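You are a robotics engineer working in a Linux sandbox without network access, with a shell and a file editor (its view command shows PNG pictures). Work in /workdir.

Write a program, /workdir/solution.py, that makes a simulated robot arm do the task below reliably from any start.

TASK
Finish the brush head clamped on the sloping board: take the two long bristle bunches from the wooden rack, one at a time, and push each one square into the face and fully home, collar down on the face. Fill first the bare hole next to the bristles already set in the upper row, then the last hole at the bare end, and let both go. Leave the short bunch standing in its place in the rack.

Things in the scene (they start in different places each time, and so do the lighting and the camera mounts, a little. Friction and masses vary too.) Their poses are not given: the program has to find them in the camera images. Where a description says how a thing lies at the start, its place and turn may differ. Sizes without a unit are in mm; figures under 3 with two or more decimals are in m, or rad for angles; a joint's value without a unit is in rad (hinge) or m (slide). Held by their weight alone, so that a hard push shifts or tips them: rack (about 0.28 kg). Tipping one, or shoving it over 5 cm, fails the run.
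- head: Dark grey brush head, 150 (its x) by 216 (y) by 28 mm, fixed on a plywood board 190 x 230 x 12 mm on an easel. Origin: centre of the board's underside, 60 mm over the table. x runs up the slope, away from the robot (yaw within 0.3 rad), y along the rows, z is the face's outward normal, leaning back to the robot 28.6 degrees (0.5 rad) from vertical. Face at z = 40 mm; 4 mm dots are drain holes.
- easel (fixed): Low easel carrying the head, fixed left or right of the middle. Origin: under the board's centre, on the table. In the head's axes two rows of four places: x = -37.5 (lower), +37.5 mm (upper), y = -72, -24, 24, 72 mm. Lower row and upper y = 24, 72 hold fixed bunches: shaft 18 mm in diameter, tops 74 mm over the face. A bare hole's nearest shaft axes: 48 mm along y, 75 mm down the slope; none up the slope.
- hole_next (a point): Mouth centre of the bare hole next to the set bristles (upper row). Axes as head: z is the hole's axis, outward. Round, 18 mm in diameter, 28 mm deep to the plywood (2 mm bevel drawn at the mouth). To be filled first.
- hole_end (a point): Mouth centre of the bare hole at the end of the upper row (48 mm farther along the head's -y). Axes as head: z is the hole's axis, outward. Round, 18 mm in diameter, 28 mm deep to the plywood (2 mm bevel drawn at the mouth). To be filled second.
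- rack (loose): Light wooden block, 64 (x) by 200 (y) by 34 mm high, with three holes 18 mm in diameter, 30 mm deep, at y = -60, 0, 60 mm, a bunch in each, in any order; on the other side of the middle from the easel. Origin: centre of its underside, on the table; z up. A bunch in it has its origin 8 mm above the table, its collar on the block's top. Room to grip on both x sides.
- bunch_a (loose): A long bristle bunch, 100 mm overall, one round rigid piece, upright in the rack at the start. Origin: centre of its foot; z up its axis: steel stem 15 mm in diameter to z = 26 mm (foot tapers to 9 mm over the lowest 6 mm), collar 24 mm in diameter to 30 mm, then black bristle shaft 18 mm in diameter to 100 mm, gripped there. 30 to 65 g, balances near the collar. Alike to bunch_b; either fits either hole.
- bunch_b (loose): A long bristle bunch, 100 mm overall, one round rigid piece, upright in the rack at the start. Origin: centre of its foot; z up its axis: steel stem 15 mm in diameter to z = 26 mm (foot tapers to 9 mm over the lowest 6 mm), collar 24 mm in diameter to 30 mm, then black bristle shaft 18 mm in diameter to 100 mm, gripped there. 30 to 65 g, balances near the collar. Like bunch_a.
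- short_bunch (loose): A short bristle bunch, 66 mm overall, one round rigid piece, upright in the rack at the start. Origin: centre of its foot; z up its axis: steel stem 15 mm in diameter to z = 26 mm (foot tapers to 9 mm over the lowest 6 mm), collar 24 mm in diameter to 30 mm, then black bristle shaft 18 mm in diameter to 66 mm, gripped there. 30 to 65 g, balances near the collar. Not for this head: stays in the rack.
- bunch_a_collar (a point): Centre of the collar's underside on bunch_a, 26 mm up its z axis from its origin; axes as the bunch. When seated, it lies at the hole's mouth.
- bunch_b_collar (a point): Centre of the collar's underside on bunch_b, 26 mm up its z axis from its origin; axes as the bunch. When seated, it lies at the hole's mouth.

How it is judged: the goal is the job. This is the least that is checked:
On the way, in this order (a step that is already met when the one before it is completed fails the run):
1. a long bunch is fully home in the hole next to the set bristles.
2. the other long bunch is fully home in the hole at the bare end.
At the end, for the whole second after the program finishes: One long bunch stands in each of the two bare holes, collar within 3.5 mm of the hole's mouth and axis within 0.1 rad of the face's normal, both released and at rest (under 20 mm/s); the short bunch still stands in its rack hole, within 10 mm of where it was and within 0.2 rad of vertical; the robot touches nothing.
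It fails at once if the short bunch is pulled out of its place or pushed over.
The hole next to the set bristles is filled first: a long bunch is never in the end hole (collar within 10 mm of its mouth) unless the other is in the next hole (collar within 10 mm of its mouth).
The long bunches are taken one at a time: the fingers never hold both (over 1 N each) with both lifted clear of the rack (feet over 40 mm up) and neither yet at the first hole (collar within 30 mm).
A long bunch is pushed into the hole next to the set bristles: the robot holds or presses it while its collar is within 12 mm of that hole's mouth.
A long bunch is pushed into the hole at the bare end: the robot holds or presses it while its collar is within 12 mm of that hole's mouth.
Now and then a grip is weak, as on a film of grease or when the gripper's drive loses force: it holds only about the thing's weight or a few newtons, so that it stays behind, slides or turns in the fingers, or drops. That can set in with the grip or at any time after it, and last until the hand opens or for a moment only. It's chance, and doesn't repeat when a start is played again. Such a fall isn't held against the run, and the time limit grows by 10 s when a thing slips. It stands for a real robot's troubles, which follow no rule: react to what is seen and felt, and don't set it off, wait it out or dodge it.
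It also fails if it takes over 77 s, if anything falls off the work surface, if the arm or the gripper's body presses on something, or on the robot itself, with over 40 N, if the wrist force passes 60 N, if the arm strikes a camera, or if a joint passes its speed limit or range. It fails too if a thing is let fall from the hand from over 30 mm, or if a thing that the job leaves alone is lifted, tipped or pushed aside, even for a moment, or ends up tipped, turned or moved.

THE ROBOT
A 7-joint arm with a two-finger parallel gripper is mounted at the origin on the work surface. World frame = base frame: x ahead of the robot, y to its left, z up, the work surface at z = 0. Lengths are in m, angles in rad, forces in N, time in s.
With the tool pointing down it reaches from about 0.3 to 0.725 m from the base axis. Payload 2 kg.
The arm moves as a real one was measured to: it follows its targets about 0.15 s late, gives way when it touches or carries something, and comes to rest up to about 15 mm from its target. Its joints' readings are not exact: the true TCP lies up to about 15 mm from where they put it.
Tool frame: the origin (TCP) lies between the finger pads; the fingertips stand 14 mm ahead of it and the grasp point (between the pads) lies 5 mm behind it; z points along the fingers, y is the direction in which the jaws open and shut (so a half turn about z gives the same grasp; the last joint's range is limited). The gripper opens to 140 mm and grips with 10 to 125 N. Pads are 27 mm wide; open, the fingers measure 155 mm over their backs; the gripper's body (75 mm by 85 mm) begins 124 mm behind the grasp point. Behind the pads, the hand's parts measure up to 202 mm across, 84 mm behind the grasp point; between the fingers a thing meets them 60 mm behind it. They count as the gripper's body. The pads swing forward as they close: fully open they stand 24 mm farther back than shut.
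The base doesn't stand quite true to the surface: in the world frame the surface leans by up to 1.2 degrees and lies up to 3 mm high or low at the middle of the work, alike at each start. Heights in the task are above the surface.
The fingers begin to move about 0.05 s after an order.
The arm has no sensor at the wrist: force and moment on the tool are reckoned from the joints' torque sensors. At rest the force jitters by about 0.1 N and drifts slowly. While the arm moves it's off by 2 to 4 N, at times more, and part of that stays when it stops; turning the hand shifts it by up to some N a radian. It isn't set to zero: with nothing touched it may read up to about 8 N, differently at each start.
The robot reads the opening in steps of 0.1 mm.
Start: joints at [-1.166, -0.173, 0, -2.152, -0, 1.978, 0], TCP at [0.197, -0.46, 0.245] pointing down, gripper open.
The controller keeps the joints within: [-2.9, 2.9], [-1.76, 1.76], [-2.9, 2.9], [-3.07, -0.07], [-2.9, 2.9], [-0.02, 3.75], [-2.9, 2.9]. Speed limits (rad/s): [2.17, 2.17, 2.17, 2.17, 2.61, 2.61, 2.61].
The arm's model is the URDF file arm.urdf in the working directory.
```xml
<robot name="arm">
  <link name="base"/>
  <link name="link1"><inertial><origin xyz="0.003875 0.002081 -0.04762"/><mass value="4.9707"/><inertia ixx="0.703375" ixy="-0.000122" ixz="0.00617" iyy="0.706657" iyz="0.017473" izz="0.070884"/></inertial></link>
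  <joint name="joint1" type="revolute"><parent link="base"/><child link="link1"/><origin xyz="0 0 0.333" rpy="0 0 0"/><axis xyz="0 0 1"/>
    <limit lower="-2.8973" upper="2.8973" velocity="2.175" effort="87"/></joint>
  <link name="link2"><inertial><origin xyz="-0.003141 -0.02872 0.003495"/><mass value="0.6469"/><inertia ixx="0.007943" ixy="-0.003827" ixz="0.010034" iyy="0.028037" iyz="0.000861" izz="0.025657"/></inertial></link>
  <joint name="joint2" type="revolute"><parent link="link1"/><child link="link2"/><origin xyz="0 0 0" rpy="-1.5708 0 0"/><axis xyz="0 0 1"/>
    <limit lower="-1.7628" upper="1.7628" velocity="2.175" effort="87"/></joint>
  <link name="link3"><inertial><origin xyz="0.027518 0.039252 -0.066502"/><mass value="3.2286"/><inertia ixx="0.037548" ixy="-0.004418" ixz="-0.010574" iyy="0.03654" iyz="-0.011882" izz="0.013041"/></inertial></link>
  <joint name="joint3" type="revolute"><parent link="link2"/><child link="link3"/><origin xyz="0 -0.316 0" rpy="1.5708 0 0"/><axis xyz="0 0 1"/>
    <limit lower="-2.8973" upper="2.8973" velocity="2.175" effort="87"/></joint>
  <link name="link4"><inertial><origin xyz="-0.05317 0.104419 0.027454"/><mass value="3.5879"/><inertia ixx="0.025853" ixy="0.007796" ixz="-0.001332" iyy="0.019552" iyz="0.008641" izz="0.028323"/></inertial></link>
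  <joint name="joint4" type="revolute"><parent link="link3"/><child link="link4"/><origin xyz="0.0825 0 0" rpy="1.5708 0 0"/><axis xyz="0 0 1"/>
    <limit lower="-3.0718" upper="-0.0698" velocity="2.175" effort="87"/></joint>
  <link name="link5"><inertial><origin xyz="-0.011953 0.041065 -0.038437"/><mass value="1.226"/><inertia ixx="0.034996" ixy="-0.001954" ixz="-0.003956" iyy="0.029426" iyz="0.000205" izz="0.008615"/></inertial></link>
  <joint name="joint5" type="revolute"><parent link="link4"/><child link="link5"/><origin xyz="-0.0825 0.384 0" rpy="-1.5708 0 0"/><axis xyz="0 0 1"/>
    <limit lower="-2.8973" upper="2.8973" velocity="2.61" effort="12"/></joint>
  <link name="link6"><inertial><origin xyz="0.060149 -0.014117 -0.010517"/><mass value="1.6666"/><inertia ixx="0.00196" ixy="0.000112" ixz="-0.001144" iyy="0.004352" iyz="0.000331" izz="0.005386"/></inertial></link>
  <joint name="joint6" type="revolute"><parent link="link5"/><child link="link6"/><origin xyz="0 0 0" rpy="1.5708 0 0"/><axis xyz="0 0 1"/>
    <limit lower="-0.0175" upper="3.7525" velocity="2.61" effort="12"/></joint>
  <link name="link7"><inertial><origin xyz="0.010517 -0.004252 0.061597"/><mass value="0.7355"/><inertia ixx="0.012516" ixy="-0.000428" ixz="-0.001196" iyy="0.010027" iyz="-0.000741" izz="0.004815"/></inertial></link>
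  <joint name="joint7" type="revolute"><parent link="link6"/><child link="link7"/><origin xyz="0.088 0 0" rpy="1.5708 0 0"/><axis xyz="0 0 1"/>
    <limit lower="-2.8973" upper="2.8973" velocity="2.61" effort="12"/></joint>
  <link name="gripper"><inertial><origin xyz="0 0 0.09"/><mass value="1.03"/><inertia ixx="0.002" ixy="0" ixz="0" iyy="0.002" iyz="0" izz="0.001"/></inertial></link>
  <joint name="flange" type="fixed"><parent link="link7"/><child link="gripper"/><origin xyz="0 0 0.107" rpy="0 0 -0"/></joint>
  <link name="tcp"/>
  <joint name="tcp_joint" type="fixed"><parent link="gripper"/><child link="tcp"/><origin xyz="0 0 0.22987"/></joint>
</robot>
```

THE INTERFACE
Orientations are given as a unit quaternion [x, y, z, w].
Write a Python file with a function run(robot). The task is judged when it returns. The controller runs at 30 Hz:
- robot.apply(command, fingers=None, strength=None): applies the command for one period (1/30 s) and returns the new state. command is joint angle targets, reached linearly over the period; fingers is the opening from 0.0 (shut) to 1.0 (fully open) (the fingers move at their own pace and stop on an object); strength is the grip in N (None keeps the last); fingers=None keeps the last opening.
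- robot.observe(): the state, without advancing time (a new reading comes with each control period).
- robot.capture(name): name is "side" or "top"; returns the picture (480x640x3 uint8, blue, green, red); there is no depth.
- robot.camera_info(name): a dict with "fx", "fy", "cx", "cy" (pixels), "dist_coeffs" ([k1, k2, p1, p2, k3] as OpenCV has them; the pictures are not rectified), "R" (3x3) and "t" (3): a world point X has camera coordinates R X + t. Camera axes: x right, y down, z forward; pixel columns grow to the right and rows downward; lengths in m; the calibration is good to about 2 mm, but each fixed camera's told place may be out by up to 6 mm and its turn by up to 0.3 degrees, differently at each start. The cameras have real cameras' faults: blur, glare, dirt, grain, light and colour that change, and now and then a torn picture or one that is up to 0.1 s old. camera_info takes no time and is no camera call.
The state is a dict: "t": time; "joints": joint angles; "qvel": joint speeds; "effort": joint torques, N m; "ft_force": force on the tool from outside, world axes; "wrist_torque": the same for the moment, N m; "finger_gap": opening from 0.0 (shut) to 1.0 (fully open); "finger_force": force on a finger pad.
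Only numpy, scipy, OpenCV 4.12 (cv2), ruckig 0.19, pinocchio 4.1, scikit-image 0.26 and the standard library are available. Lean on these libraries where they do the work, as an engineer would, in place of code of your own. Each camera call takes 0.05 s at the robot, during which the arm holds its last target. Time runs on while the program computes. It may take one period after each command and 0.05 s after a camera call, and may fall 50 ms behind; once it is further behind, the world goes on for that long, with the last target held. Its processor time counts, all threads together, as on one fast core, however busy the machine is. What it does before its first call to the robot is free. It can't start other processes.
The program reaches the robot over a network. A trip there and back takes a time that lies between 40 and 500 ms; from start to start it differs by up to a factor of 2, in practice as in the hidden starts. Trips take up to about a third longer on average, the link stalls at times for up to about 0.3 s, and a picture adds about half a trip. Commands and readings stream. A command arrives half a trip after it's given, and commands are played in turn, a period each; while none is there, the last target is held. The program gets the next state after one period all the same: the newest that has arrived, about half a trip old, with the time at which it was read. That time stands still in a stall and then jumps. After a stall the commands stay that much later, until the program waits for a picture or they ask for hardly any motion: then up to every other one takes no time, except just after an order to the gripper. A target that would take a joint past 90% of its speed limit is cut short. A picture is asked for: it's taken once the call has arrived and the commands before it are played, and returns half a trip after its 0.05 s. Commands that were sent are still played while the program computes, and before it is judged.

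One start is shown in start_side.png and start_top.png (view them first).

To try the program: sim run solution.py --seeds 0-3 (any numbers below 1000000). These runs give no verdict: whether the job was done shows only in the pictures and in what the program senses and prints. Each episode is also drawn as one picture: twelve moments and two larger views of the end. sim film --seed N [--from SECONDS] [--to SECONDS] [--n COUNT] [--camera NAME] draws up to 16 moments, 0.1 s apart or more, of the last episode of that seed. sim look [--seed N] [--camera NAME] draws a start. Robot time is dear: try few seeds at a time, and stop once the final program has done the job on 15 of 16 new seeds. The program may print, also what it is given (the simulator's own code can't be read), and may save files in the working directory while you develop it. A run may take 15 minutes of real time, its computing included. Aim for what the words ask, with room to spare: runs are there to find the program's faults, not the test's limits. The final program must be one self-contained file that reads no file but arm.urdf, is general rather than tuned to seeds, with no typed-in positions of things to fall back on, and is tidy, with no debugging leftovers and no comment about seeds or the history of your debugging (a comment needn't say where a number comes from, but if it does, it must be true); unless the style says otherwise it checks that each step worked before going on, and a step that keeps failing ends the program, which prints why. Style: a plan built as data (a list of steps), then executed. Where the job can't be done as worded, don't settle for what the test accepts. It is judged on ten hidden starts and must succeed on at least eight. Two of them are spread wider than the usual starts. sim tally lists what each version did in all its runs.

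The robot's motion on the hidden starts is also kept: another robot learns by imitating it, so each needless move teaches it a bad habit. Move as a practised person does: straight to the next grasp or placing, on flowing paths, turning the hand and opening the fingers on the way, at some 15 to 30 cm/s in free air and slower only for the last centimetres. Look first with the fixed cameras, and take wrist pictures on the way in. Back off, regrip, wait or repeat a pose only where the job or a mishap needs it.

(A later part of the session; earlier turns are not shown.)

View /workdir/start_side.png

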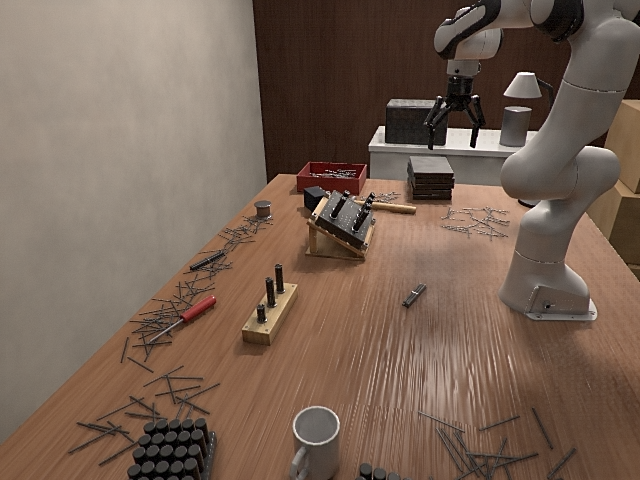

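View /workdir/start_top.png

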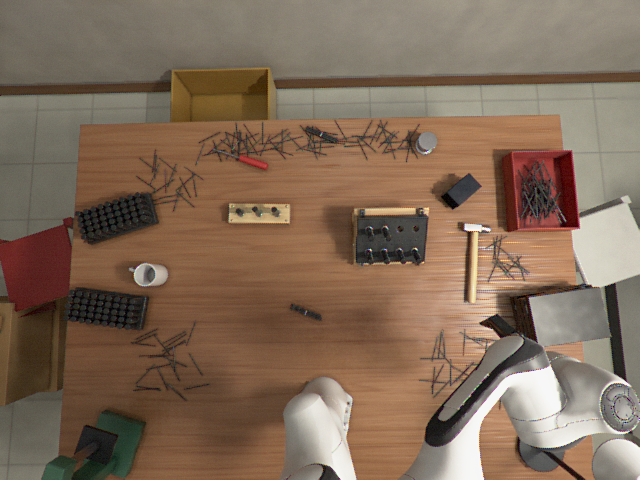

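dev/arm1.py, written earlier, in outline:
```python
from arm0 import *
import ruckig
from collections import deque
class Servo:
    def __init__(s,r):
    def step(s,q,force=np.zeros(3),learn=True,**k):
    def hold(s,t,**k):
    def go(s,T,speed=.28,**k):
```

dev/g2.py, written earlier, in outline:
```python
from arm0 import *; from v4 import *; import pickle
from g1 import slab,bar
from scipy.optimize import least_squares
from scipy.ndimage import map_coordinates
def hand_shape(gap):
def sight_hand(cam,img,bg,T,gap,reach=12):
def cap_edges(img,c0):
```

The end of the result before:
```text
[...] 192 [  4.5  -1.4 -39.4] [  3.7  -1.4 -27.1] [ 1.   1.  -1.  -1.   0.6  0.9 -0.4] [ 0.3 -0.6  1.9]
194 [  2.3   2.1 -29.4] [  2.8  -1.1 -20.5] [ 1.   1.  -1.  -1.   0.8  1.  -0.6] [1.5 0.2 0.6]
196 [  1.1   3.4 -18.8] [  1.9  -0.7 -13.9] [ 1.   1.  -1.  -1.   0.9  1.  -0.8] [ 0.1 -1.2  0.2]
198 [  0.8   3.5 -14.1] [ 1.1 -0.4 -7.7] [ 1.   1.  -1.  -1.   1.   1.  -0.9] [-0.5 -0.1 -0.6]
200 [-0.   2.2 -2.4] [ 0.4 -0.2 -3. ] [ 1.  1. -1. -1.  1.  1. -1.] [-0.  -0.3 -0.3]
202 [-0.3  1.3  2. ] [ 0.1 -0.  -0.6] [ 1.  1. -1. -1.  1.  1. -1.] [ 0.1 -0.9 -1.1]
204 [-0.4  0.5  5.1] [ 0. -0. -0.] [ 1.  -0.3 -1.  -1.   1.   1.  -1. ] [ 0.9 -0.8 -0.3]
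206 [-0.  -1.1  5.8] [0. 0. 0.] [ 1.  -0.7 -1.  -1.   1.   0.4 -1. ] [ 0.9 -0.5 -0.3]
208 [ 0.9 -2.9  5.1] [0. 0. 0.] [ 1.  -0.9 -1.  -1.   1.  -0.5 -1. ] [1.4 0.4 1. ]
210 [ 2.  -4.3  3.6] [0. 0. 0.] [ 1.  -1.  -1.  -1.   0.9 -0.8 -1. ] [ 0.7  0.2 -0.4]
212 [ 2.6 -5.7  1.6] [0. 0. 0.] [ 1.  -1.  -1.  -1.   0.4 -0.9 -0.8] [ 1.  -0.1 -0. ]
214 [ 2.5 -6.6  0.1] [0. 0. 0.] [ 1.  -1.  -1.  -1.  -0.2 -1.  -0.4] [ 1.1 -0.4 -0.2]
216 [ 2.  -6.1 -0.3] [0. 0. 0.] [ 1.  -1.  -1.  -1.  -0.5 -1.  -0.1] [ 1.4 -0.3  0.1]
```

```bash
cd /workdir/dev; cat > id3.py <<'E'
from arm1 import *; import pickle,glob,sys
from scipy.optimize import least_squares
from scipy.interpolate import CubicSpline
np.set_printoptions(precision=3,suppress=True,linewidth=200)
h=1/120; N=108
def load(f):
    d=pickle.load(open(f,'rb')); L=d['log']
    t=np.array([l[1]['t'] for l in L]); C=np.array([l[0] for l in L]); Q=np.array([l[1]['joints'] for l in L]); V=np.array([l[1]['qvel'] for l in L])
    cuts=[0]+[s[3] for s in d['shots'] if 0<s[3]<len(L)]+[len(L)]; S=[]
    for a,b in zip(cuts[:-1],cuts[1:]):
        if b-a<30: continue
        i=np.arange(a,b); off=t[a:b]-i/30; tc=i/30+np.median(off)
        for s in range(a+4,b-28,14):
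            if np.ptp(off[max(0,s-a-15):s-a+28])>.04: continue
            if abs(V[s:s+27]).max()<.02: continue
            tt=t[s]+h*np.arange(N+1); u=np.unique(t[a:b],return_index=True)[1]+a
            q=CubicSpline(t[u],Q[u])(tt); v=CubicSpline(t[u],V[u])(tt)
            M=np.array([pin.crba(model,data,x).copy() for x in q]); M=np.triu(M)+np.triu(M,1).transpose(0,2,1)
            G=np.array([pin.computeGeneralizedGravity(model,data,x).copy() for x in q])
            c=np.array([pin.nonLinearEffects(model,data,x,w).copy() for x,w in zip(q,v)])-G
            J=np.array([pin.computeFrameJacobian(model,data,x,FL,pin.LOCAL_WORLD_ALIGNED) for x in q]); Jt=np.array([jac(x) for x in q])
            S.append(dict(tt=tt,q=q,v=v,M=M,c=c,J=J,Jt=Jt,G=G,tc=tc,C=C[a:b]))
    return S
def friction_step(A,b,f,v):
    # A v = b - f sign(v)
    for _ in range(6):
        for j in range(7):
            r=b[:,j]-(A[:,j]*v).sum(1)+A[:,j,j]*v[:,j]; v[:,j]=np.sign(r)*np.maximum(abs(r)-f[:,j],0)/A[:,j,j]
    return v
def sim(p,S,A_):
    kq,dq,fr=p[:7],p[7:14],p[14:21]; kx,kr,dx,dr,dl,arm,arm2,mz,mf,fl=p[21:31]
    cm=np.array([[np.interp(s['tt']-dl,s['tc'],s['C'][:,j]) for j in range(7)] for s in S]).transpose(0,2,1)
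    q=A_['q'][:,0].copy(); v=A_['v'][:,0].copy(); out=[]
    K=np.diag(kq)+kx*A_['JJ']+kr*A_['WW']; D=np.diag(dq)+dx*A_['JJ']+dr*A_['WW']; M=A_['M']+np.diag([arm]*4+[arm2]*3)
    for k in range(N):
        tau=np.einsum('nij,nj->ni',K[:,k],cm[:,k+1]-q)-A_['c'][:,k]-mz*A_['Jt'][:,k,2]-mf*A_['J'][:,k,2]
        v=friction_step(M[:,k]+h*D[:,k]+h*h*K[:,k],np.einsum('nij,nj->ni',M[:,k],v)+h*tau,h*(fr+fl*abs(A_['G'][:,k])),v); q=q+h*v
        if k%6==5:
            e=q-A_['q'][:,k+1]; out.append(np.c_[np.einsum('nij,nj->ni',A_['Jt'][:,k,:3],e),.2*e])
    return np.array(out)*1e3
if __name__=='__main__':
    f=sys.argv[1]; S=load(f); A_={k:np.array([s[k] for s in S]) for k in('q','v','M','c','J','Jt','G')}
    A_['JJ']=np.einsum('nkai,nkaj->nkij',A_['J'][:,:,:3],A_['J'][:,:,:3]); A_['WW']=np.einsum('nkai,nkaj->nkij',A_['J'][:,:,3:],A_['J'][:,:,3:])
    p0=np.r_[np.diag(KQ),np.diag(DQ),FRICTION,400,15,37,2,.08,.1,.1,.5,.5,.001]
    r=least_squares(lambda p:np.r_[sim(p,S,A_).ravel(),(p[:7]/p0[:7]-1)*300],p0,x_scale=abs(p0)+.01,diff_step=1e-2,loss='soft_l1',f_scale=.5,max_nfev=15); p=r.x
    print(f,len(S),'\nkq',p[:7],'dq',p[7:14],'fr',p[14:21],'\nkx kr dx dr delay arm arm2 mz mf fl',p[21:],'rms',np.sqrt(np.mean(sim(p0,S,A_)[...,:3]**2)),np.sqrt(np.mean(sim(p,S,A_)[...,:3]**2)))
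E
export OMP_NUM_THREADS=1; for f in ../data/p1_* ../data/p2_*; do python3 id3.py $f & done; wait
```

```text
../data/p2_104978746.pkl 17 
kq [39.793 29.961 50.003 25.173 34.66  24.762 10.256] dq [5.94  5.661 4.958 6.307 3.468 2.266 1.166] fr [0.994 1.121 0.724 0.579 0.948 0.819 0.381] 
kx kr dx dr delay arm arm2 mz mf fl [632.423  14.975  26.08    2.045   0.13    0.114   0.067   0.641   0.612   0.003] rms 4.031486229757361 1.9662998570113395
../data/p1_572.pkl 30 
kq [40.362 29.982 50.77  24.426 34.987 22.721  9.485] dq [4.985 6.012 5.034 5.453 3.076 2.439 1.289] fr [1.045 0.964 0.796 0.584 0.903 0.862 0.36 ] 
kx kr dx dr delay arm arm2 mz mf fl [506.205  14.109  36.805   2.136   0.131   0.098   0.102   0.538   0.536   0.002] rms 3.4980365279034076 1.337098739653586
../data/p1_440.pkl 31 
kq [38.62  28.865 49.837 24.99  34.9   24.152  9.98 ] dq [5.838 5.443 4.76  6.008 3.665 2.342 1.216] fr [1.061 1.536 0.676 0.677 0.988 0.802 0.367] 
kx kr dx dr delay arm arm2 mz mf fl [591.689  12.719  31.466   1.882   0.114   0.103   0.08    0.706   0.671   0.002] rms 2.365419870109773 0.7832955816499906
../data/p2_114787487.pkl 18 
kq [38.944 29.979 50.013 25.175 35.697 24.974  9.998] dq [5.497 7.121 4.986 6.252 3.601 2.089 1.059] fr [1.026 1.044 0.782 0.603 0.863 0.87  0.37 ] 
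kx kr dx dr delay arm arm2 mz mf fl [703.293  14.283  28.682   1.935   0.128   0.108   0.053   0.76    0.72    0.003] rms 3.3224460288766404 1.8553469469599861
```

```bash
cd /workdir/dev; cat > id4.py <<'E'
from id3 import *
from scipy.signal import lfilter
def sim(p,dls,S,A_):
    kq,dq,fr=p[:7],p[7:14],p[14:21]; kx,kr,dx,dr,off,arm,arm2,mz,mf,fl,tf,kz=p[21:33]
    al=np.exp(-h/max(tf,1e-4)); pre=np.arange(-24,0)*h
    cm=np.array([[np.interp(np.r_[s['tt'][0]+pre,s['tt']]-dl,s['tc'],s['C'][:,j]) for j in range(7)] for s,dl in zip(S,dls)]).transpose(0,2,1)
    cm=(lfilter([1-al],[1,-al],cm-cm[:,:1],axis=1)+cm[:,:1])[:,24:]
    q=A_['q'][:,0].copy(); v=A_['v'][:,0].copy(); out=[]
    J=(A_['J']*(1-off)+off*A_['Jt'])[:,:,:3]; JJ=np.einsum('nkai,nkaj->nkij',J,J)
    K=np.diag(kq)+kx*JJ+kr*A_['WW']+kz*J[:,:,2,:,None]*J[:,:,2,None,:]; D=np.diag(dq)+dx*JJ+dr*A_['WW']; M=A_['M']+np.diag([arm]*4+[arm2]*3)
    for k in range(N):
        tau=np.einsum('nij,nj->ni',K[:,k],cm[:,k+1]-q)-A_['c'][:,k]-mz*A_['Jt'][:,k,2]-mf*A_['J'][:,k,2]
        v=friction_step(M[:,k]+h*D[:,k]+h*h*K[:,k],np.einsum('nij,nj->ni',M[:,k],v)+h*tau,h*(fr+fl*abs(A_['G'][:,k])),v); q=q+h*v
        if k%6==5:
            e=q-A_['q'][:,k+1]; out.append(np.c_[np.einsum('nij,nj->ni',A_['Jt'][:,k,:3],e),.2*e])
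    return np.array(out).transpose(1,0,2)*1e3
if __name__=='__main__':
    S=sum([load(f) for f in sys.argv[1:]],[]); A_={k:np.array([s[k] for s in S]) for k in('q','v','M','c','J','Jt','G')}
    A_['WW']=np.einsum('nkai,nkaj->nkij',A_['J'][:,:,3:],A_['J'][:,:,3:])
    p0=np.r_[np.diag(KQ),np.diag(DQ)+.5,FRICTION,600,15,37,2,.05,.1,.1,.5,.5,.002,.02,10]; n=len(S); P=len(p0)
    def fun(x): return np.r_[sim(x[:P],x[P:],S,A_).ravel(),(x[:7]/p0[:7]-1)*300]
    def J(x):
        f=fun(x); out=np.zeros((len(f),len(x)))
        for i in range(P):
            y=x.copy(); d=.01*abs(p0[i]); y[i]+=d; out[:,i]=(fun(y)-f)/d
        y=x.copy(); y[P:]+=.002; g=(fun(y)-f)[:-7].reshape(n,-1)/.002
        for i in range(n): out[i*g.shape[1]:(i+1)*g.shape[1],P+i]=g[i]
        return out
    x0=np.r_[p0,[.1]*n]
    r=least_squares(fun,x0,J,x_scale=abs(x0)+.01,loss='soft_l1',f_scale=.3,max_nfev=25); p=r.x
    print(len(S),'\nkq',p[:7],'dq',p[7:14],'fr',p[14:21],'\nkx kr dx dr off arm arm2 mz mf fl tf kz',p[21:P],'\n',p[P:],'\nrms',np.sqrt(np.mean(sim(p[:P],p[P:],S,A_)[...,:3]**2,axis=(1,2))).round(1))
E
export OMP_NUM_THREADS=1; for f in ../data/p1_* ../data/p2_*; do python3 id4.py $f & done; wait
```

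```text
18 
kq [39.993 29.986 50.011 25.008 35.001 24.997 10.   ] dq [5.903 6.182 4.513 6.055 2.989 1.795 1.087] fr [0.91  1.31  0.807 0.529 0.871 0.861 0.34 ] 
kx kr dx dr off arm arm2 mz mf fl tf kz [736.922  13.884  27.264   1.681  -0.012   0.057   0.028   1.809   0.24    0.01    0.024   7.29 ] 
 [0.109 0.108 0.106 0.105 0.104 0.125 0.118 0.117 0.115 0.12  0.119 0.131 0.118 0.117 0.118 0.112 0.118 0.106] 
rms [0.7 0.8 0.9 0.7 0.8 0.6 0.6 0.7 0.6 0.5 0.3 5.8 0.4 0.3 0.7 0.7 0.6 0.8]
31 
kq [39.988 29.996 49.99  24.995 34.996 24.992 10.014] dq [6.09  5.48  4.925 5.833 3.763 2.374 1.225] fr [1.051 1.615 0.707 0.708 0.904 0.833 0.36 ] 
kx kr dx dr off arm arm2 mz mf fl tf kz [600.296  13.299  31.893   1.932   0.046   0.11    0.074   0.781   0.719   0.003   0.02    9.745] 
 [0.097 0.098 0.097 0.095 0.092 0.091 0.093 0.093 0.101 0.1   0.1   0.101 0.102 0.102 0.108 0.106 0.108 0.117 0.111 0.108 0.105 0.099 0.099 0.097 0.1   0.098 0.096 0.096 0.1   0.1   0.099] 
rms [0.5 0.4 0.7 0.8 0.7 0.7 0.3 0.4 0.3 0.2 0.3 0.  0.1 0.2 0.6 0.9 0.8 1.2 1.2 1.2 0.7 0.4 0.1 0.1 0.5 0.6 1.  1.  0.3 0.2 0.3]
17 
kq [39.993 29.982 50.014 25.    35.    25.004  9.999] dq [6.237 5.696 3.935 6.072 3.194 2.019 1.142] fr [0.913 1.049 0.807 0.402 0.931 0.826 0.355] 
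kx kr dx dr off arm arm2 mz mf fl tf kz [672.154  13.507  27.263   1.84   -0.004   0.111   0.051   1.228   0.637   0.012   0.025  10.929] 
 [0.104 0.108 0.109 0.109 0.126 0.123 0.121 0.113 0.111 0.13  0.11  0.11  0.117 0.124 0.112 0.1   0.097] 
rms [0.8 0.8 0.4 0.4 0.4 0.5 2.1 0.8 0.5 1.  0.5 0.6 0.8 6.  0.8 0.4 0.5]
30 
kq [39.997 29.92  49.956 24.999 34.997 25.003 10.035] dq [6.626 5.93  5.444 6.092 3.955 2.762 1.402] fr [1.122 0.932 0.81  0.565 0.919 0.869 0.35 ] 
kx kr dx dr off arm arm2 mz mf fl tf kz [514.805  12.808  32.896   1.948   0.046   0.104   0.11    0.676   0.635   0.003   0.029   9.849] 
 [0.131 0.13  0.126 0.107 0.099 0.097 0.106 0.105 0.105 0.099 0.099 0.1   0.1   0.112 0.1   0.1   0.105 0.103 0.105 0.104 0.104 0.091 0.091 0.098 0.1   0.101 0.099 0.106 0.105 0.104] 
rms [0.4 0.4 0.4 0.5 0.5 0.3 0.2 0.3 0.4 0.3 0.5 0.1 0.1 0.8 1.3 1.2 1.  0.9 0.1 0.1 0.2 0.2 0.6 0.6 0.3 0.1 0.3 0.4 0.2 0.1]
scipy/optimize/_lsq/least_squares.py:235: RuntimeWarning: overflow encountered in square
  z = (f / f_scale) ** 2
```

```bash
cd /workdir/dev; cat > tune.py <<'E'
from arm1 import *
import sys
h=1/120
class Fake:
    def __init__(s,q,rng):
        u=lambda a,n=None:1+a*rng.uniform(-1,1,n)
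        s.kx=rng.uniform(520,750); s.kr=13.5; s.dx=rng.uniform(27,33); s.dq=np.array([6.1,5.9,4.8,6,3.5,2.25,1.2])*u(.08,7)
        s.fr=np.array([1.,1.15,.78,.56,.9,.85,.355])*u(np.array([.1,.25,.1,.25,.05,.05,.05]),7); s.m=rng.uniform(1.2,2.1)
        s.delay=rng.integers(11,16); s.q=q.copy(); s.v=np.zeros(7); s.buf=deque([q.copy()]*s.delay); s.f=q.copy(); s.last=q.copy(); s.t=0; s.d=model.createData()
    def observe(s): return dict(t=s.t,joints=s.q.copy(),qvel=s.v.copy())
    def apply(s,c,**k):
        J=pin.computeFrameJacobian(model,s.d,s.q,FL,pin.LOCAL_WORLD_ALIGNED); Jt=jac(s.q)
        M=pin.crba(model,s.d,s.q); M=np.triu(M)+np.triu(M,1).T+np.diag([.1]*4+[.07]*3)
        K=KQ+J.T@np.diag([s.kx]*3+[s.kr]*3)@J; D=np.diag(s.dq)+J.T@np.diag([s.dx]*3+[1.9]*3)@J; A=M+h*D+h*h*K
        cc=pin.nonLinearEffects(model,s.d,s.q,s.v).copy()-pin.computeGeneralizedGravity(model,s.d,s.q)+s.m*(Jt[2]+J[2])/2; f=h*s.fr
        for i in range(4):
            s.buf.append(s.last+(c-s.last)*(i+1)/4); s.f+=.28*(s.buf.popleft()-s.f)
            b=M@s.v+h*(K@(s.f-s.q)-cc); v=s.v
            for _ in range(4):
                for j in range(7):
                    r=b[j]-A[j]@v+A[j,j]*v[j]; v[j]=(r-f[j] if r>f[j] else r+f[j] if r<-f[j] else 0)/A[j,j]
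            s.q=s.q+h*v
        s.last=c.copy(); s.t+=DT; return s.observe()
KX=np.diag([630.]*3+[13.5]*3); DX=np.diag([30.]*3+[1.9]*3); DQ=np.diag([6.1,5.9,4.8,6,3.5,2.25,1.2]); FR=np.array([1.,1.15,.78,.56,.9,.85,.355])
class S2(Servo):
    def step(s,q,**k):
        P=s.P
        v=(q-s.q)/DT; s.a+=P['af']*((v-s.v)/DT-s.a); s.q,s.v=q,v
        J=pin.computeFrameJacobian(model,data,q,FL,pin.LOCAL_WORLD_ALIGNED); Jt=jac(q)
        K=KQ+J.T@KX@J; D=DQ+J.T@DX@J
        E=np.array(s.past)[-8:-2]-s.st['joints']; e=E[np.argmin(np.einsum('ij,jk,ik->i',E,K,E))]
        e=e/(1+(np.linalg.norm(Jt[:3]@v)/P['vs'])**2)
        drive=v*DT+P['lam']*DT*np.sign(e)*np.maximum(abs(e)-P['db'],0)
        s.rub+=(np.sign(drive)-s.rub)*np.minimum(1-np.exp(-abs(drive)/P['eps']),P['rate'])
        Jp=Jt[:3]+np.cross(Jt[3:],.07*fk(q).rotation[:,2:],axis=0)
        s.trim=(1-P['leak'])*s.trim+DT*(P['ki']*K@e+P['kc']*Jp.T@Jp@e)
        tau=P['kd']*D@v+P['ka']*(pin.rnea(model,data,q,v,s.a)-pin.computeGeneralizedGravity(model,data,q)+.08*s.a)+P['kf']*FR*s.rub+s.trim+1.6*(Jt[2]+J[2])/2+P['kp']*Jp.T@Jp@e
        s.cmd=q+np.linalg.solve(K,tau); s.past.append(q)
        s.st=s.r.apply(s.cmd,**k); s.log.append((s.cmd.copy(),s.st,q.copy()))
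Q0=np.array([0,-.17,0,-2.15,0,1.98,1.5])
def trial(P,seed):
    rng=np.random.default_rng(seed); t=seed%2; y=rng.uniform(.08,.3)*rng.choice([-1,1])
    R=turn(rng.uniform(-.3,.3)*Z)@turn(-.5*t*Y)@turn(-np.pi/2*Z)@DOWN; G=np.array([rng.uniform(.42,.62),y,.2 if t else .09]); L=.085 if t else .05
    q=ik(frame(turn(-.5*(1-t)*Y)@R,[.52,y-np.sign(y)*.25,.25]),Q0,30); r=Fake(q,rng); a=S2(r); a.P=P
    a.go(frame(R,G-L*R[:,2]+.003*rng.normal(size=3))); a.hold(.2); q0=a.st['joints']
    for _ in range(4): st=r.apply(a.cmd)
    q0=st['joints']
    for _ in range(8): a.st=r.apply(a.cmd)
    drift=np.linalg.norm(fk(q0).translation-fk(a.st['joints']).translation)
    n0=len(a.log); A=fk(a.q).translation
    i=ruckig.InputParameter(1); i.current_position=[0]; i.target_position=[L]; i.target_velocity=[.035*t]; i.max_velocity=[.12]; i.max_acceleration=[.35]; i.max_jerk=[2]
    tr=ruckig.Trajectory(1); ruckig.Ruckig(1).calculate(i,tr)
    for tt in np.arange(DT,tr.duration+.25,DT):
        u=tr.at_time(min(tt,tr.duration))[0][0]+max(0,tt-tr.duration)*.035*t; w=min(1,u/L/.6); w=w*w*(3-2*w)
        a.step(ik(frame(R,G-(L-u)*R[:,2]+(1-w)*(A-G+L*R[:,2])),a.q,2))
    tip=np.array([0,0,.07*t]); e=np.array([R.T@(fk(l[1]['joints']).act(tip)-frame(R,G).act(tip)) for l in a.log[-5:]])
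    C=np.array([l[0] for l in a.log]); rough=np.sqrt(np.mean(np.diff(C,2,axis=0)**2))
    return np.sqrt(np.mean(e[:,0]**2))*1e3,np.sqrt(np.mean(e[:,1]**2))*1e3,abs(e[-1,2])*1e3*(1-t),drift*1e3,rough*1e3
P0=dict(af=.6,vs=.1,lam=1.,db=.001,eps=.001,rate=.4,leak=.01,ki=.5,kc=100,kd=.95,ka=.8,kf=.9,kp=30)
def ev(P):
    r=np.array([trial(P,s) for s in range(16)]); m=np.sqrt((r**2).mean(0)); return m[0]**2+m[1]**2+.3*m[2]**2+.3*m[3]**2+.05*m[4]**2,m
if __name__=='__main__':
    from multiprocessing import Pool
    np.set_printoptions(precision=2,suppress=True)
    rng=np.random.default_rng(0); keys=list(P0); x=np.log([P0[k] for k in keys]); sg=np.array([.1 if k in('kd','kf','ka') else .25 if k in('af','rate') else .7 for k in keys])
    mk=lambda x:{k:float(min(v,1) if k=='af' else min(v,.6) if k=='rate' else v) for k,v in zip(keys,np.exp(x))}
    print(ev(P0),ev({**P0,'lam':0,'ki':0,'kc':0,'kp':0}))
    with Pool(4) as p:
        for g in range(12):
            Xs=x+sg*rng.normal(size=(24,len(x))); r=p.map(ev,[mk(v) for v in Xs]); o=np.argsort([a for a,_ in r])[:6]; x=Xs[o].mean(0); sg*=.92
            print(g,r[o[0]],flush=True)
    print({k:round(v,4) for k,v in mk(x).items()},ev(mk(x)))
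E
OMP_NUM_THREADS=1 timeout 1500 python3 tune.py
```

```bash
cd /workdir/dev; cat > cal1.py <<'E'
from g2 import *; import glob
np.set_printoptions(precision=2,suppress=True,linewidth=200)
G=lambda i:channels(i)[...,0]
runs=[];o2=[]
for f in sorted(glob.glob('../data/p[12]_*')):
    d=pickle.load(open(f,'rb')); cams=[Camera(i) for i in d['info']]; obs=[]
    H,hp,xh,R,rp,xr,short,*_=survey(cams,[channels(i) for i in d['shots'][0][1]])
    things=[]
    for T,ps,ref in((H,hp,[0,0,.05]),(R,rp,[0,0,.05])):
        P=T.act(np.array(ref,float)); things.append((P,P[2]-T.translation[2]+(.06 if T is H else 0),[c.project(P)+p.shift for c,p in zip(cams,ps)]))
    for j,(tag,im,st,n) in enumerate(d['shots']):
        T=fk(st['joints']); bg=G(d['shots'][0 if j else (1 if 'p1' in f else 7)][1][1])
        x,sd,polys,cr,sz,M=sight_hand(cams[1],G(im[1]),bg,T,st['finger_gap']*.14)
        P=np.array([[0,0,0],[0,0,-.18]]); px=(cams[1].project(moved(T,P))-cr)@M[:,:2].T+M[:,2]+cr
        c0=cams[0].project(T.act(np.array([0,0,-.415]))); e=None
        if 35<c0[0]<605 and 35<c0[1]<445 and 'near' not in tag:
            e=cap_edges(G(im[0]),c0); cr=np.rint(c0).astype(int)-40
            z=cv2.resize(crop(im[0],cr,(80,80)),None,fx=3,fy=3)
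            for p in e: cv2.circle(z,tuple(np.rint((p-cr+.5)*3).astype(int)),1,(0,255,0),-1)
            o2.append(z)
        obs.append((tag,st['joints'],px,e))
    runs.append((d['info'],things,obs))
pickle.dump(runs,open('/tmp/cal.pkl','wb')); sheet(o2,7,'/tmp/b.png')
E
python3 cal1.py
```

View /tmp/b.png

```text
(np.float64(0.7428539184607197), array([0.38, 0.66, 0.24, 0.48, 1.22])) (np.float64(1.089096818048446), array([0.41, 0.9 , 0.33, 0.05, 1.22]))
0 (np.float64(0.49808916504277667), array([0.42, 0.46, 0.24, 0.15, 1.32]))
1 (np.float64(0.3768760562120546), array([0.29, 0.41, 0.28, 0.21, 1.32]))
2 (np.float64(0.36929696482153096), array([0.3 , 0.43, 0.21, 0.08, 1.24]))
3 (np.float64(0.3805074040839458), array([0.25, 0.41, 0.35, 0.27, 1.33]))
4 (np.float64(0.40529829628764685), array([0.37, 0.4 , 0.25, 0.07, 1.31]))
5 (np.float64(0.36239486273585597), array([0.31, 0.41, 0.28, 0.17, 1.16]))
6 (np.float64(0.3096022014454324), array([0.27, 0.33, 0.3 , 0.24, 1.34]))
7 (np.float64(0.33173636617888036), array([0.33, 0.34, 0.23, 0.2 , 1.24]))
8 (np.float64(0.33976987434945205), array([0.3 , 0.39, 0.33, 0.14, 1.14]))
9 (np.float64(0.3225719855207944), array([0.25, 0.38, 0.31, 0.16, 1.23]))
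10 (np.float64(0.33502644308080154), array([0.3 , 0.37, 0.29, 0.12, 1.25]))
11 (np.float64(0.3343124318411283), array([0.3 , 0.38, 0.27, 0.13, 1.19]))
{'af': 1.0, 'vs': 0.0594, 'lam': 0.227, 'db': 0.0008, 'eps': 0.0006, 'rate': 0.3088, 'leak': 0.0143, 'ki': 0.4766, 'kc': 255.7865, 'kd': 0.8883, 'ka': 0.9335, 'kf': 1.0106, 'kp': 11.181} (np.float64(0.33150570078521824), array([0.3 , 0.38, 0.26, 0.1 , 1.24]))
```

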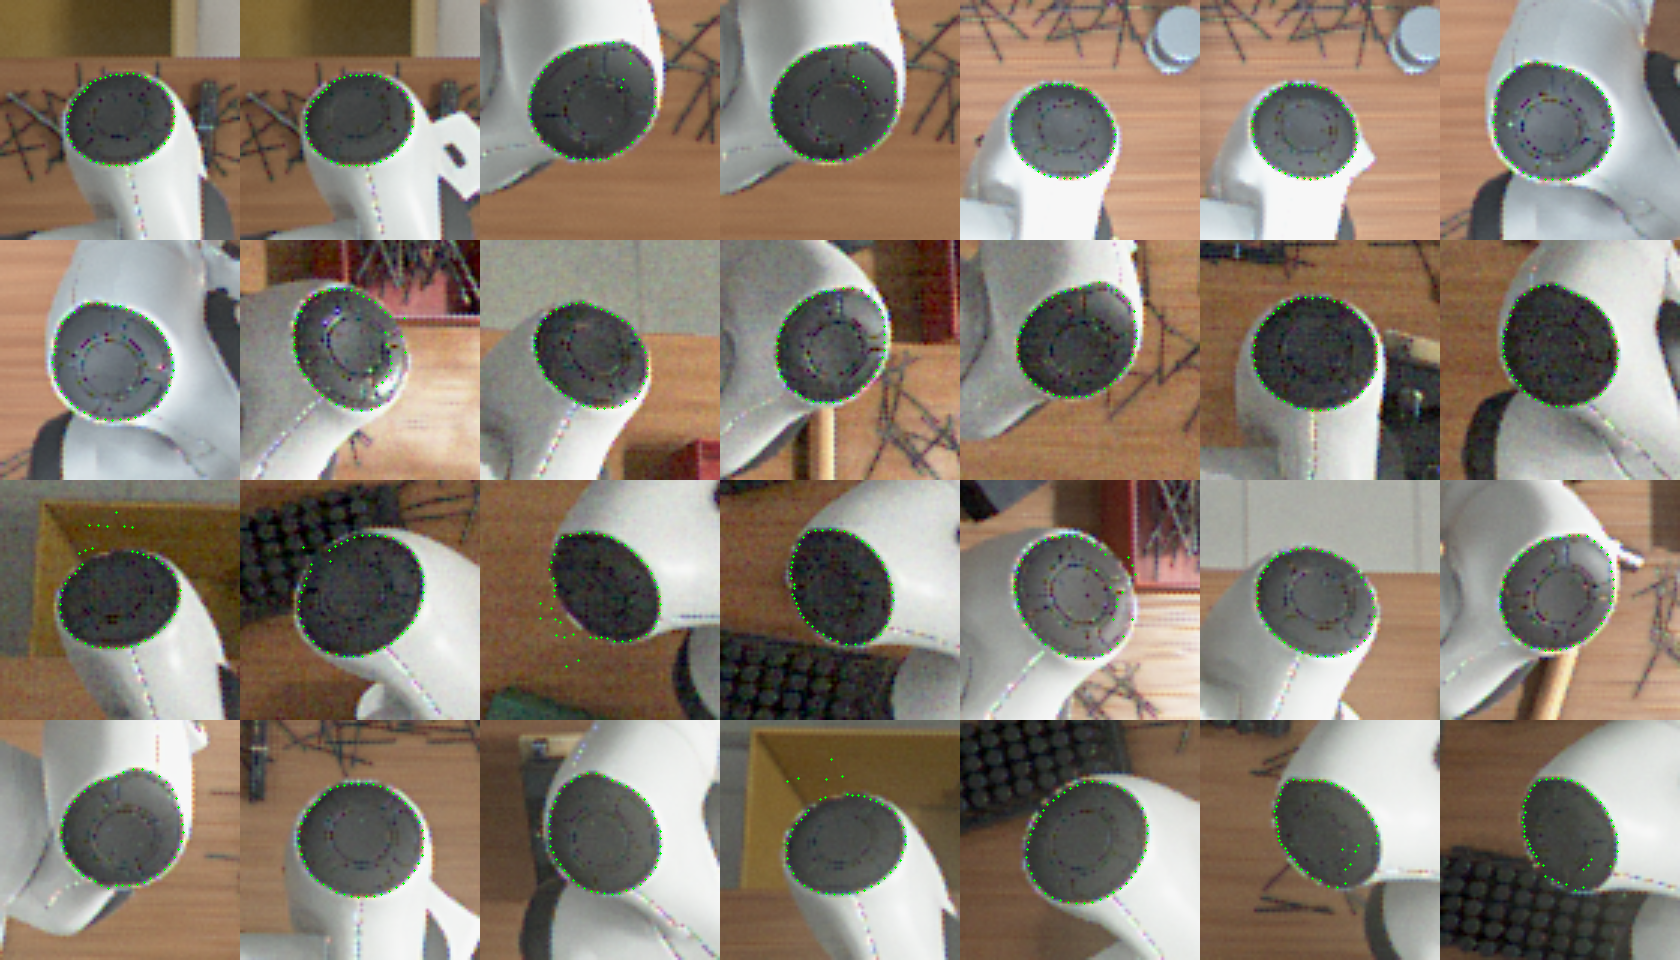

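```bash
cd /workdir/dev; cat > cal2.py <<'E'
from g2 import *; import sys
np.set_printoptions(precision=2,suppress=True,linewidth=200)
runs=pickle.load(open('/tmp/cal.pkl','rb'))
an=np.arange(48)*np.pi/24; NH=3
Bf=np.c_[np.ones(48),*[f(k*an) for k in range(1,NH+1) for f in(np.cos,np.sin)]]; nb=Bf.shape[1]
def rim(c):
    r=Bf@c[:nb]; z=Bf@c[nb:]; return np.c_[.088+r*np.cos(an),z,r*np.sin(an)]
def proj(cam,e,P):
    Pc=(P@cam.R.T+cam.t-e[:3]@cam.R.T)@turn(e[3:]).T; x=Pc[...,:2]/Pc[...,2:]; r2=(x**2).sum(-1,keepdims=True); k=cam.dist
    xy=x[...,:1]*x[...,1:]; t=np.concatenate([2*k[2]*xy+k[3]*(r2+2*x[...,:1]**2),k[2]*(r2+2*x[...,1:]**2)+2*k[3]*xy],-1)
    return (x*(1+k[0]*r2+k[1]*r2**2+k[4]*r2**3)+t)*cam.K[[0,1],[0,1]]+cam.K[:2,2]
CAM=[[Camera(i) for i in r[0]] for r in runs]; GR=[[pin.computeGeneralizedGravity(model,data,o[1]).copy() for o in r[2]] for r in runs]
NS=2*nb+7+7+3; NR=7+12+6
def run_res(sh,x,k,sq,verbose=False):
    info,things,obs=runs[k]; cams=CAM[k]; RIM=rim(sh[:2*nb]); dq=sh[2*nb:2*nb+7]+x[:7]; comp=sh[2*nb+7:2*nb+14]; tb=sh[-3:]
    out=[x[:7]/sq,x[7:19]/np.tile([.003]*3+[.0025]*3,2)]
    for i,(P,z,px) in enumerate(things):
        P=P+x[19+3*i:22+3*i]; out+=[(proj(cams[c],x[7+6*c:13+6*c],P)-px[c])/.3 for c in(0,1)]+[[(P[2]-z-tb@[1,P[0]-.5,P[1]])/.0003]]
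    for (tag,q,px,e),g in zip(obs,GR[k]):
        qq=q+dq-comp*g; T=fk(qq); r=(proj(cams[1],x[13:19],moved(T,np.array([[0,0,0],[0,0,-.18]])))-px).ravel(); out.append(r/(.8 if 'near' in tag else .35)); m=None
        if e is not None:
            c=proj(cams[0],x[7:13],moved(data.oMi[J6],RIM)); n=np.roll(c,-1,0)-np.roll(c,1,0); n=n[:,::-1]*[1,-1]/np.linalg.norm(n,axis=1)[:,None]
            j=np.linalg.norm(e[:,None]-c,axis=2).argmin(1); d=((e-c[j])*n[j]).sum(1); out.append(d/.8); ok=abs(d)<1.2; m=np.r_[np.linalg.lstsq(n[j][ok],d[ok],rcond=None)[0],np.median(abs(d))]
        if verbose: print('  ',tag,r,m)
    return np.concatenate([np.ravel(o) for o in out])
def fit(sq,sc):
    s0=np.zeros(NS); s0[0]=.032; s0[nb]=.078
    ps=np.r_[[.005]*nb,[.01]*nb,[.01]*7,[sc]*7,.003,.012,.012]
    def fun(x): return np.concatenate([(x[:NS]-s0)/ps]+[run_res(x[:NS],x[NS+NR*k:NS+NR*(k+1)],k,sq) for k in range(len(runs))])
    x=np.r_[s0,np.zeros(NR*len(runs))]; xs=np.r_[ps,[.003]*(NR*len(runs))]
    for loss in('soft_l1','cauchy'):
        r=least_squares(fun,x,x_scale=xs,loss=loss,f_scale=1.5,max_nfev=14); x=r.x
    sd=np.sqrt(np.diag(np.linalg.inv(r.jac.T@r.jac)))
    print('sq',sq,'sc',sc,'cost',r.cost,'\nrim',x[:2*nb]*1e3,'\ndq',x[2*nb:2*nb+7]*1e3,sd[2*nb:2*nb+7]*1e3,'\ncomp',x[2*nb+7:2*nb+14]*1e3,sd[2*nb+7:2*nb+14]*1e3,'\ntable',x[NS-3:NS]*1e3,sd[NS-3:NS]*1e3)
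    for k in range(len(runs)):
        y=x[NS+NR*k:NS+NR*(k+1)]; print(y[:7]*1e3,y[7:19]*1e3)
        if len(sys.argv)>3: run_res(x[:NS],y,k,sq,True)
if __name__=='__main__': fit(float(sys.argv[1]),float(sys.argv[2]))
E
export OMP_NUM_THREADS=1; python3 cal2.py .005 .0005 v > /tmp/1 & python3 cal2.py .0001 .0005 >/tmp/2 & python3 cal2.py .005 .000001 >/tmp/3 & python3 cal2.py .0001 .000001 > /tmp/4; wait; cat /tmp/[1-4]
```

```text
sq 0.005 sc 0.0005 cost 398.33960077168797 
rim [33.71 -0.11  0.75  0.34 -0.03  0.44  0.05 71.98 -7.77 -0.18 -0.62 -0.27 -0.55 -0.01] 
dq [-0.22  3.63  7.5  -3.3  14.3   7.2   0.  ] [ 3.07  3.08  3.13  7.9   3.75  3.56 10.  ] 
comp [ 0.    0.04  0.13  0.11  0.08 -0.07  0.  ] [0.5  0.03 0.5  0.33 0.51 0.49 0.5 ] 
table [-3.72 15.91 -9.26] [1.11 6.48 2.46]
[-0.49 -0.18 -0.66  0.89  3.91 -0.08 -0.  ] [-4.2  -2.07 -0.62  1.85 -0.11  0.38 -0.7   0.66  0.38 -4.63  0.44 -2.81]
   start [0.18 0.04 0.03 0.17] None
   rack x [-0.05  0.05  0.15 -0.43] [-0.01 -0.05  0.14]
   rack y [-0.03  0.01  0.1  -0.46] [0.03 0.03 0.16]
   head y [ 0.27 -0.12 -0.84 -0.67] [0.   0.03 0.19]
   head x [ 0.07  0.34 -0.55  0.11] [-0.02 -0.01  0.22]
   near x shut [-0.1   0.42  0.1  -0.02] None
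   near x open [ 0.02 -0.14  0.19 -0.59] None
   near y open [-0.41  1.37  0.05  0.94] None
[-1.49  1.87  3.81 -2.87 -1.9   3.82 -0.  ] [ 1.81 -5.38  0.06 -0.96 -0.84  1.19 -0.31  1.55 -0.88  0.89 -0.71  0.12]
   start [-0.13 -0.21 -0.03 -0.11] None
   rack x [0.96 0.24 0.29 0.06] [-0.02 -0.01  0.14]
   rack y [ 0.35  0.11  0.61 -0.11] [0.03 0.04 0.12]
   head y [-0.58  0.81 -0.57  0.69] [-0.03  0.03  0.16]
   head x [-0.38 -0.03 -0.26 -0.1 ] [-0.02 -0.02  0.15]
   near x shut [-0.07 -0.42  0.87 -0.29] None
   near x open [ 0.02 -0.71  0.71 -0.59] None
   near y open [-0.43  2.39  0.57  2.52] None
[ 0.82 -0.38  0.16 -0.45  3.    0.5  -0.  ] [-3.6   0.07 -4.06  3.08 -1.8  -0.36 -3.89 -2.99  2.31  0.51 -4.66  4.44]
   start [ 0.09 -0.25 -0.29 -0.23] None
   0 [0.01 0.18 0.1  0.04] [-0.18 -0.16  0.2 ]
   1 [ 0.17  0.19 -0.01 -0.09] [0.23 0.16 0.24]
   2 [ 0.03 -0.3   0.02 -0.39] [ 0.07 -0.05  0.14]
   3 [-0.31  0.4  -0.66  0.31] [0.06 0.   0.14]
   4 [-0.08  1.02  0.06  0.61] [-0.13 -0.12  0.15]
   5 [ 0.11 -0.35  0.14 -0.7 ] [0.09 0.21 0.28]
   6 [-0.11  0.6   0.01 -0.18] [-0.19  0.02  0.21]
   7 [ 0.15  0.92 -0.15  0.34] [0.19 0.33 0.3 ]
   8 [ 0.   -0.2   0.04 -0.16] [ 0.05 -0.18  0.36]
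   9 [ 0.05 -0.06 -0.04 -0.57] [-0.15 -0.51  0.28]
[ 1.08 -0.34 -1.06  1.32 -2.17 -2.15  0.  ] [-0.6   0.38 -2.78  1.55  1.62 -0.83 -0.42 -3.68  1.92  5.66  0.09  0.74]
   start [ 0.12  0.11 -0.63 -0.21] None
   0 [-0.15  0.1  -0.21 -0.27] [ 0.05 -0.16  0.29]
   1 [0.82 3.22 1.69 2.76] [0.01 0.12 0.11]
   2 [ 0.16 -0.33  1.6   0.08] [0.05 0.09 0.14]
   3 [-0.12  0.52 -0.43  0.01] [-0.09  0.04  0.19]
   4 [-0.15  0.77 -0.26  0.22] [ 0.06 -0.39  0.33]
   5 [ 0.09 -0.12  0.89 -0.28] [-0.02  0.3   0.29]
   6 [0.12 0.82 0.13 0.05] [-0.12  0.05  0.17]
   7 [ 0.03  0.63 -0.05 -0.05] [0.09 0.32 0.24]
   8 [-0.21 -0.03  0.34 -0.21] [ 0.05 -0.02  0.29]
   9 [-0.45 -0.06  0.14 -0.38] [-0.13 -0.3   0.26]
sq 0.0001 sc 0.0005 cost 406.5491812099251 
rim [33.69 -0.14  0.63  0.35 -0.03  0.44  0.05 71.98 -7.74 -0.16 -0.62 -0.26 -0.55 -0.01] 
dq [ 0.12  3.4   7.06 -3.63 15.33  6.74 -0.  ] [ 1.5   1.71  1.17  7.75  2.17  2.34 10.  ] 
comp [-0.    0.04  0.12  0.08  0.07 -0.06 -0.  ] [0.5  0.03 0.49 0.33 0.51 0.49 0.5 ] 
table [-3.8  22.03 -9.72] [1.14 6.06 2.5 ]
[-0. -0. -0.  0.  0.  0. -0.] [-3.45 -1.34 -1.14  2.78  0.11  1.72 -0.68  0.17 -0.03 -4.45  0.29 -2.83]
[ 0.23  0.01  0.25 -0.01  0.    0.   -0.  ] [ 1.92 -4.51  1.3  -1.11 -3.71 -0.21 -0.56  1.94  1.63  1.03 -0.71  0.09]
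[ 0. -0. -0. -0.  0.  0.  0.] [-3.37  0.04 -3.9   3.28 -2.09 -0.77 -1.95 -3.6   2.5   0.63 -6.38  3.92]
[-0.   -0.    0.    0.01 -0.01 -0.    0.  ] [-0.66 -0.08 -3.25  1.56  1.94 -1.33 -1.1  -3.4   1.07  5.27  0.69  1.15]
sq 0.005 sc 1e-06 cost 399.27580686492837 
rim [33.69 -0.37  0.72  0.35 -0.03  0.44  0.05 72.08 -7.78 -0.19 -0.59 -0.26 -0.56 -0.01] 
dq [-0.36  5.39  7.56 -5.13 14.17  7.63 -0.  ] [ 3.04  2.83  3.11  3.07  3.76  3.38 10.  ] 
comp [ 0.  0.  0.  0.  0. -0.  0.] [0. 0. 0. 0. 0. 0. 0.] 
table [-3.8  16.84 -9.3 ] [1.1  6.45 2.46]
[-0.57  0.18 -0.77  0.96  4.17 -0.22 -0.  ] [-4.33 -2.29 -0.8   1.54  0.01  0.59 -0.45  0.81  0.47 -4.6   0.42 -3.23]
[-1.5   2.28  4.02 -2.69 -1.85  4.    0.  ] [ 1.75 -5.42 -0.09 -1.15 -0.68  1.1  -0.2   1.75 -0.91  0.9  -0.63  0.2 ]
[ 0.84 -0.69  0.11 -0.74  2.87  0.52 -0.  ] [-4.25  0.01 -4.2   2.18 -1.76 -0.38 -3.8  -2.63  2.2   0.16 -4.53  3.72]
[ 1.12 -0.39 -0.98  1.04 -2.26 -2.03  0.  ] [-0.97  0.32 -2.97  1.01  1.76 -0.71 -0.36 -3.24  1.77  5.47  0.2   0.31]
sq 0.0001 sc 1e-06 cost 407.22673922903357 
rim [33.68 -0.46  0.41  0.36 -0.03  0.44  0.05 72.2  -7.78 -0.19 -0.59 -0.26 -0.56 -0.01] 
dq [ 0.74  4.71  6.93 -4.27 15.23  6.52 -0.  ] [ 1.29  1.2   1.09  1.55  2.12  1.98 10.  ] 
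comp [-0.  0.  0. -0.  0. -0. -0.] [0. 0. 0. 0. 0. 0. 0.] 
table [-2.21 13.93 -7.22] [1.19 9.65 3.16]
[-0.01  0.   -0.01  0.    0.    0.    0.  ] [-3.88 -1.38 -0.83  2.22  0.88  2.48 -1.15  0.53  0.87 -4.44  1.02 -3.3 ]
[ 0.01  0.01 -0.07 -0.01  0.    0.    0.  ] [ 1.88 -6.21  1.83 -1.06 -1.11  0.39 -0.83  1.84  2.    0.91 -0.28  0.17]
[-0.   -0.01 -0.   -0.    0.    0.   -0.  ] [-4.45  0.13 -3.58  1.82 -1.67  0.05 -2.41 -3.29  2.58 -0.02 -5.45  2.71]
[-0.   -0.   -0.    0.01 -0.01 -0.   -0.  ] [-1.49  0.26 -2.91  0.51  2.02 -0.49 -1.28 -2.99  1.32  4.88  1.19  0.45]
```

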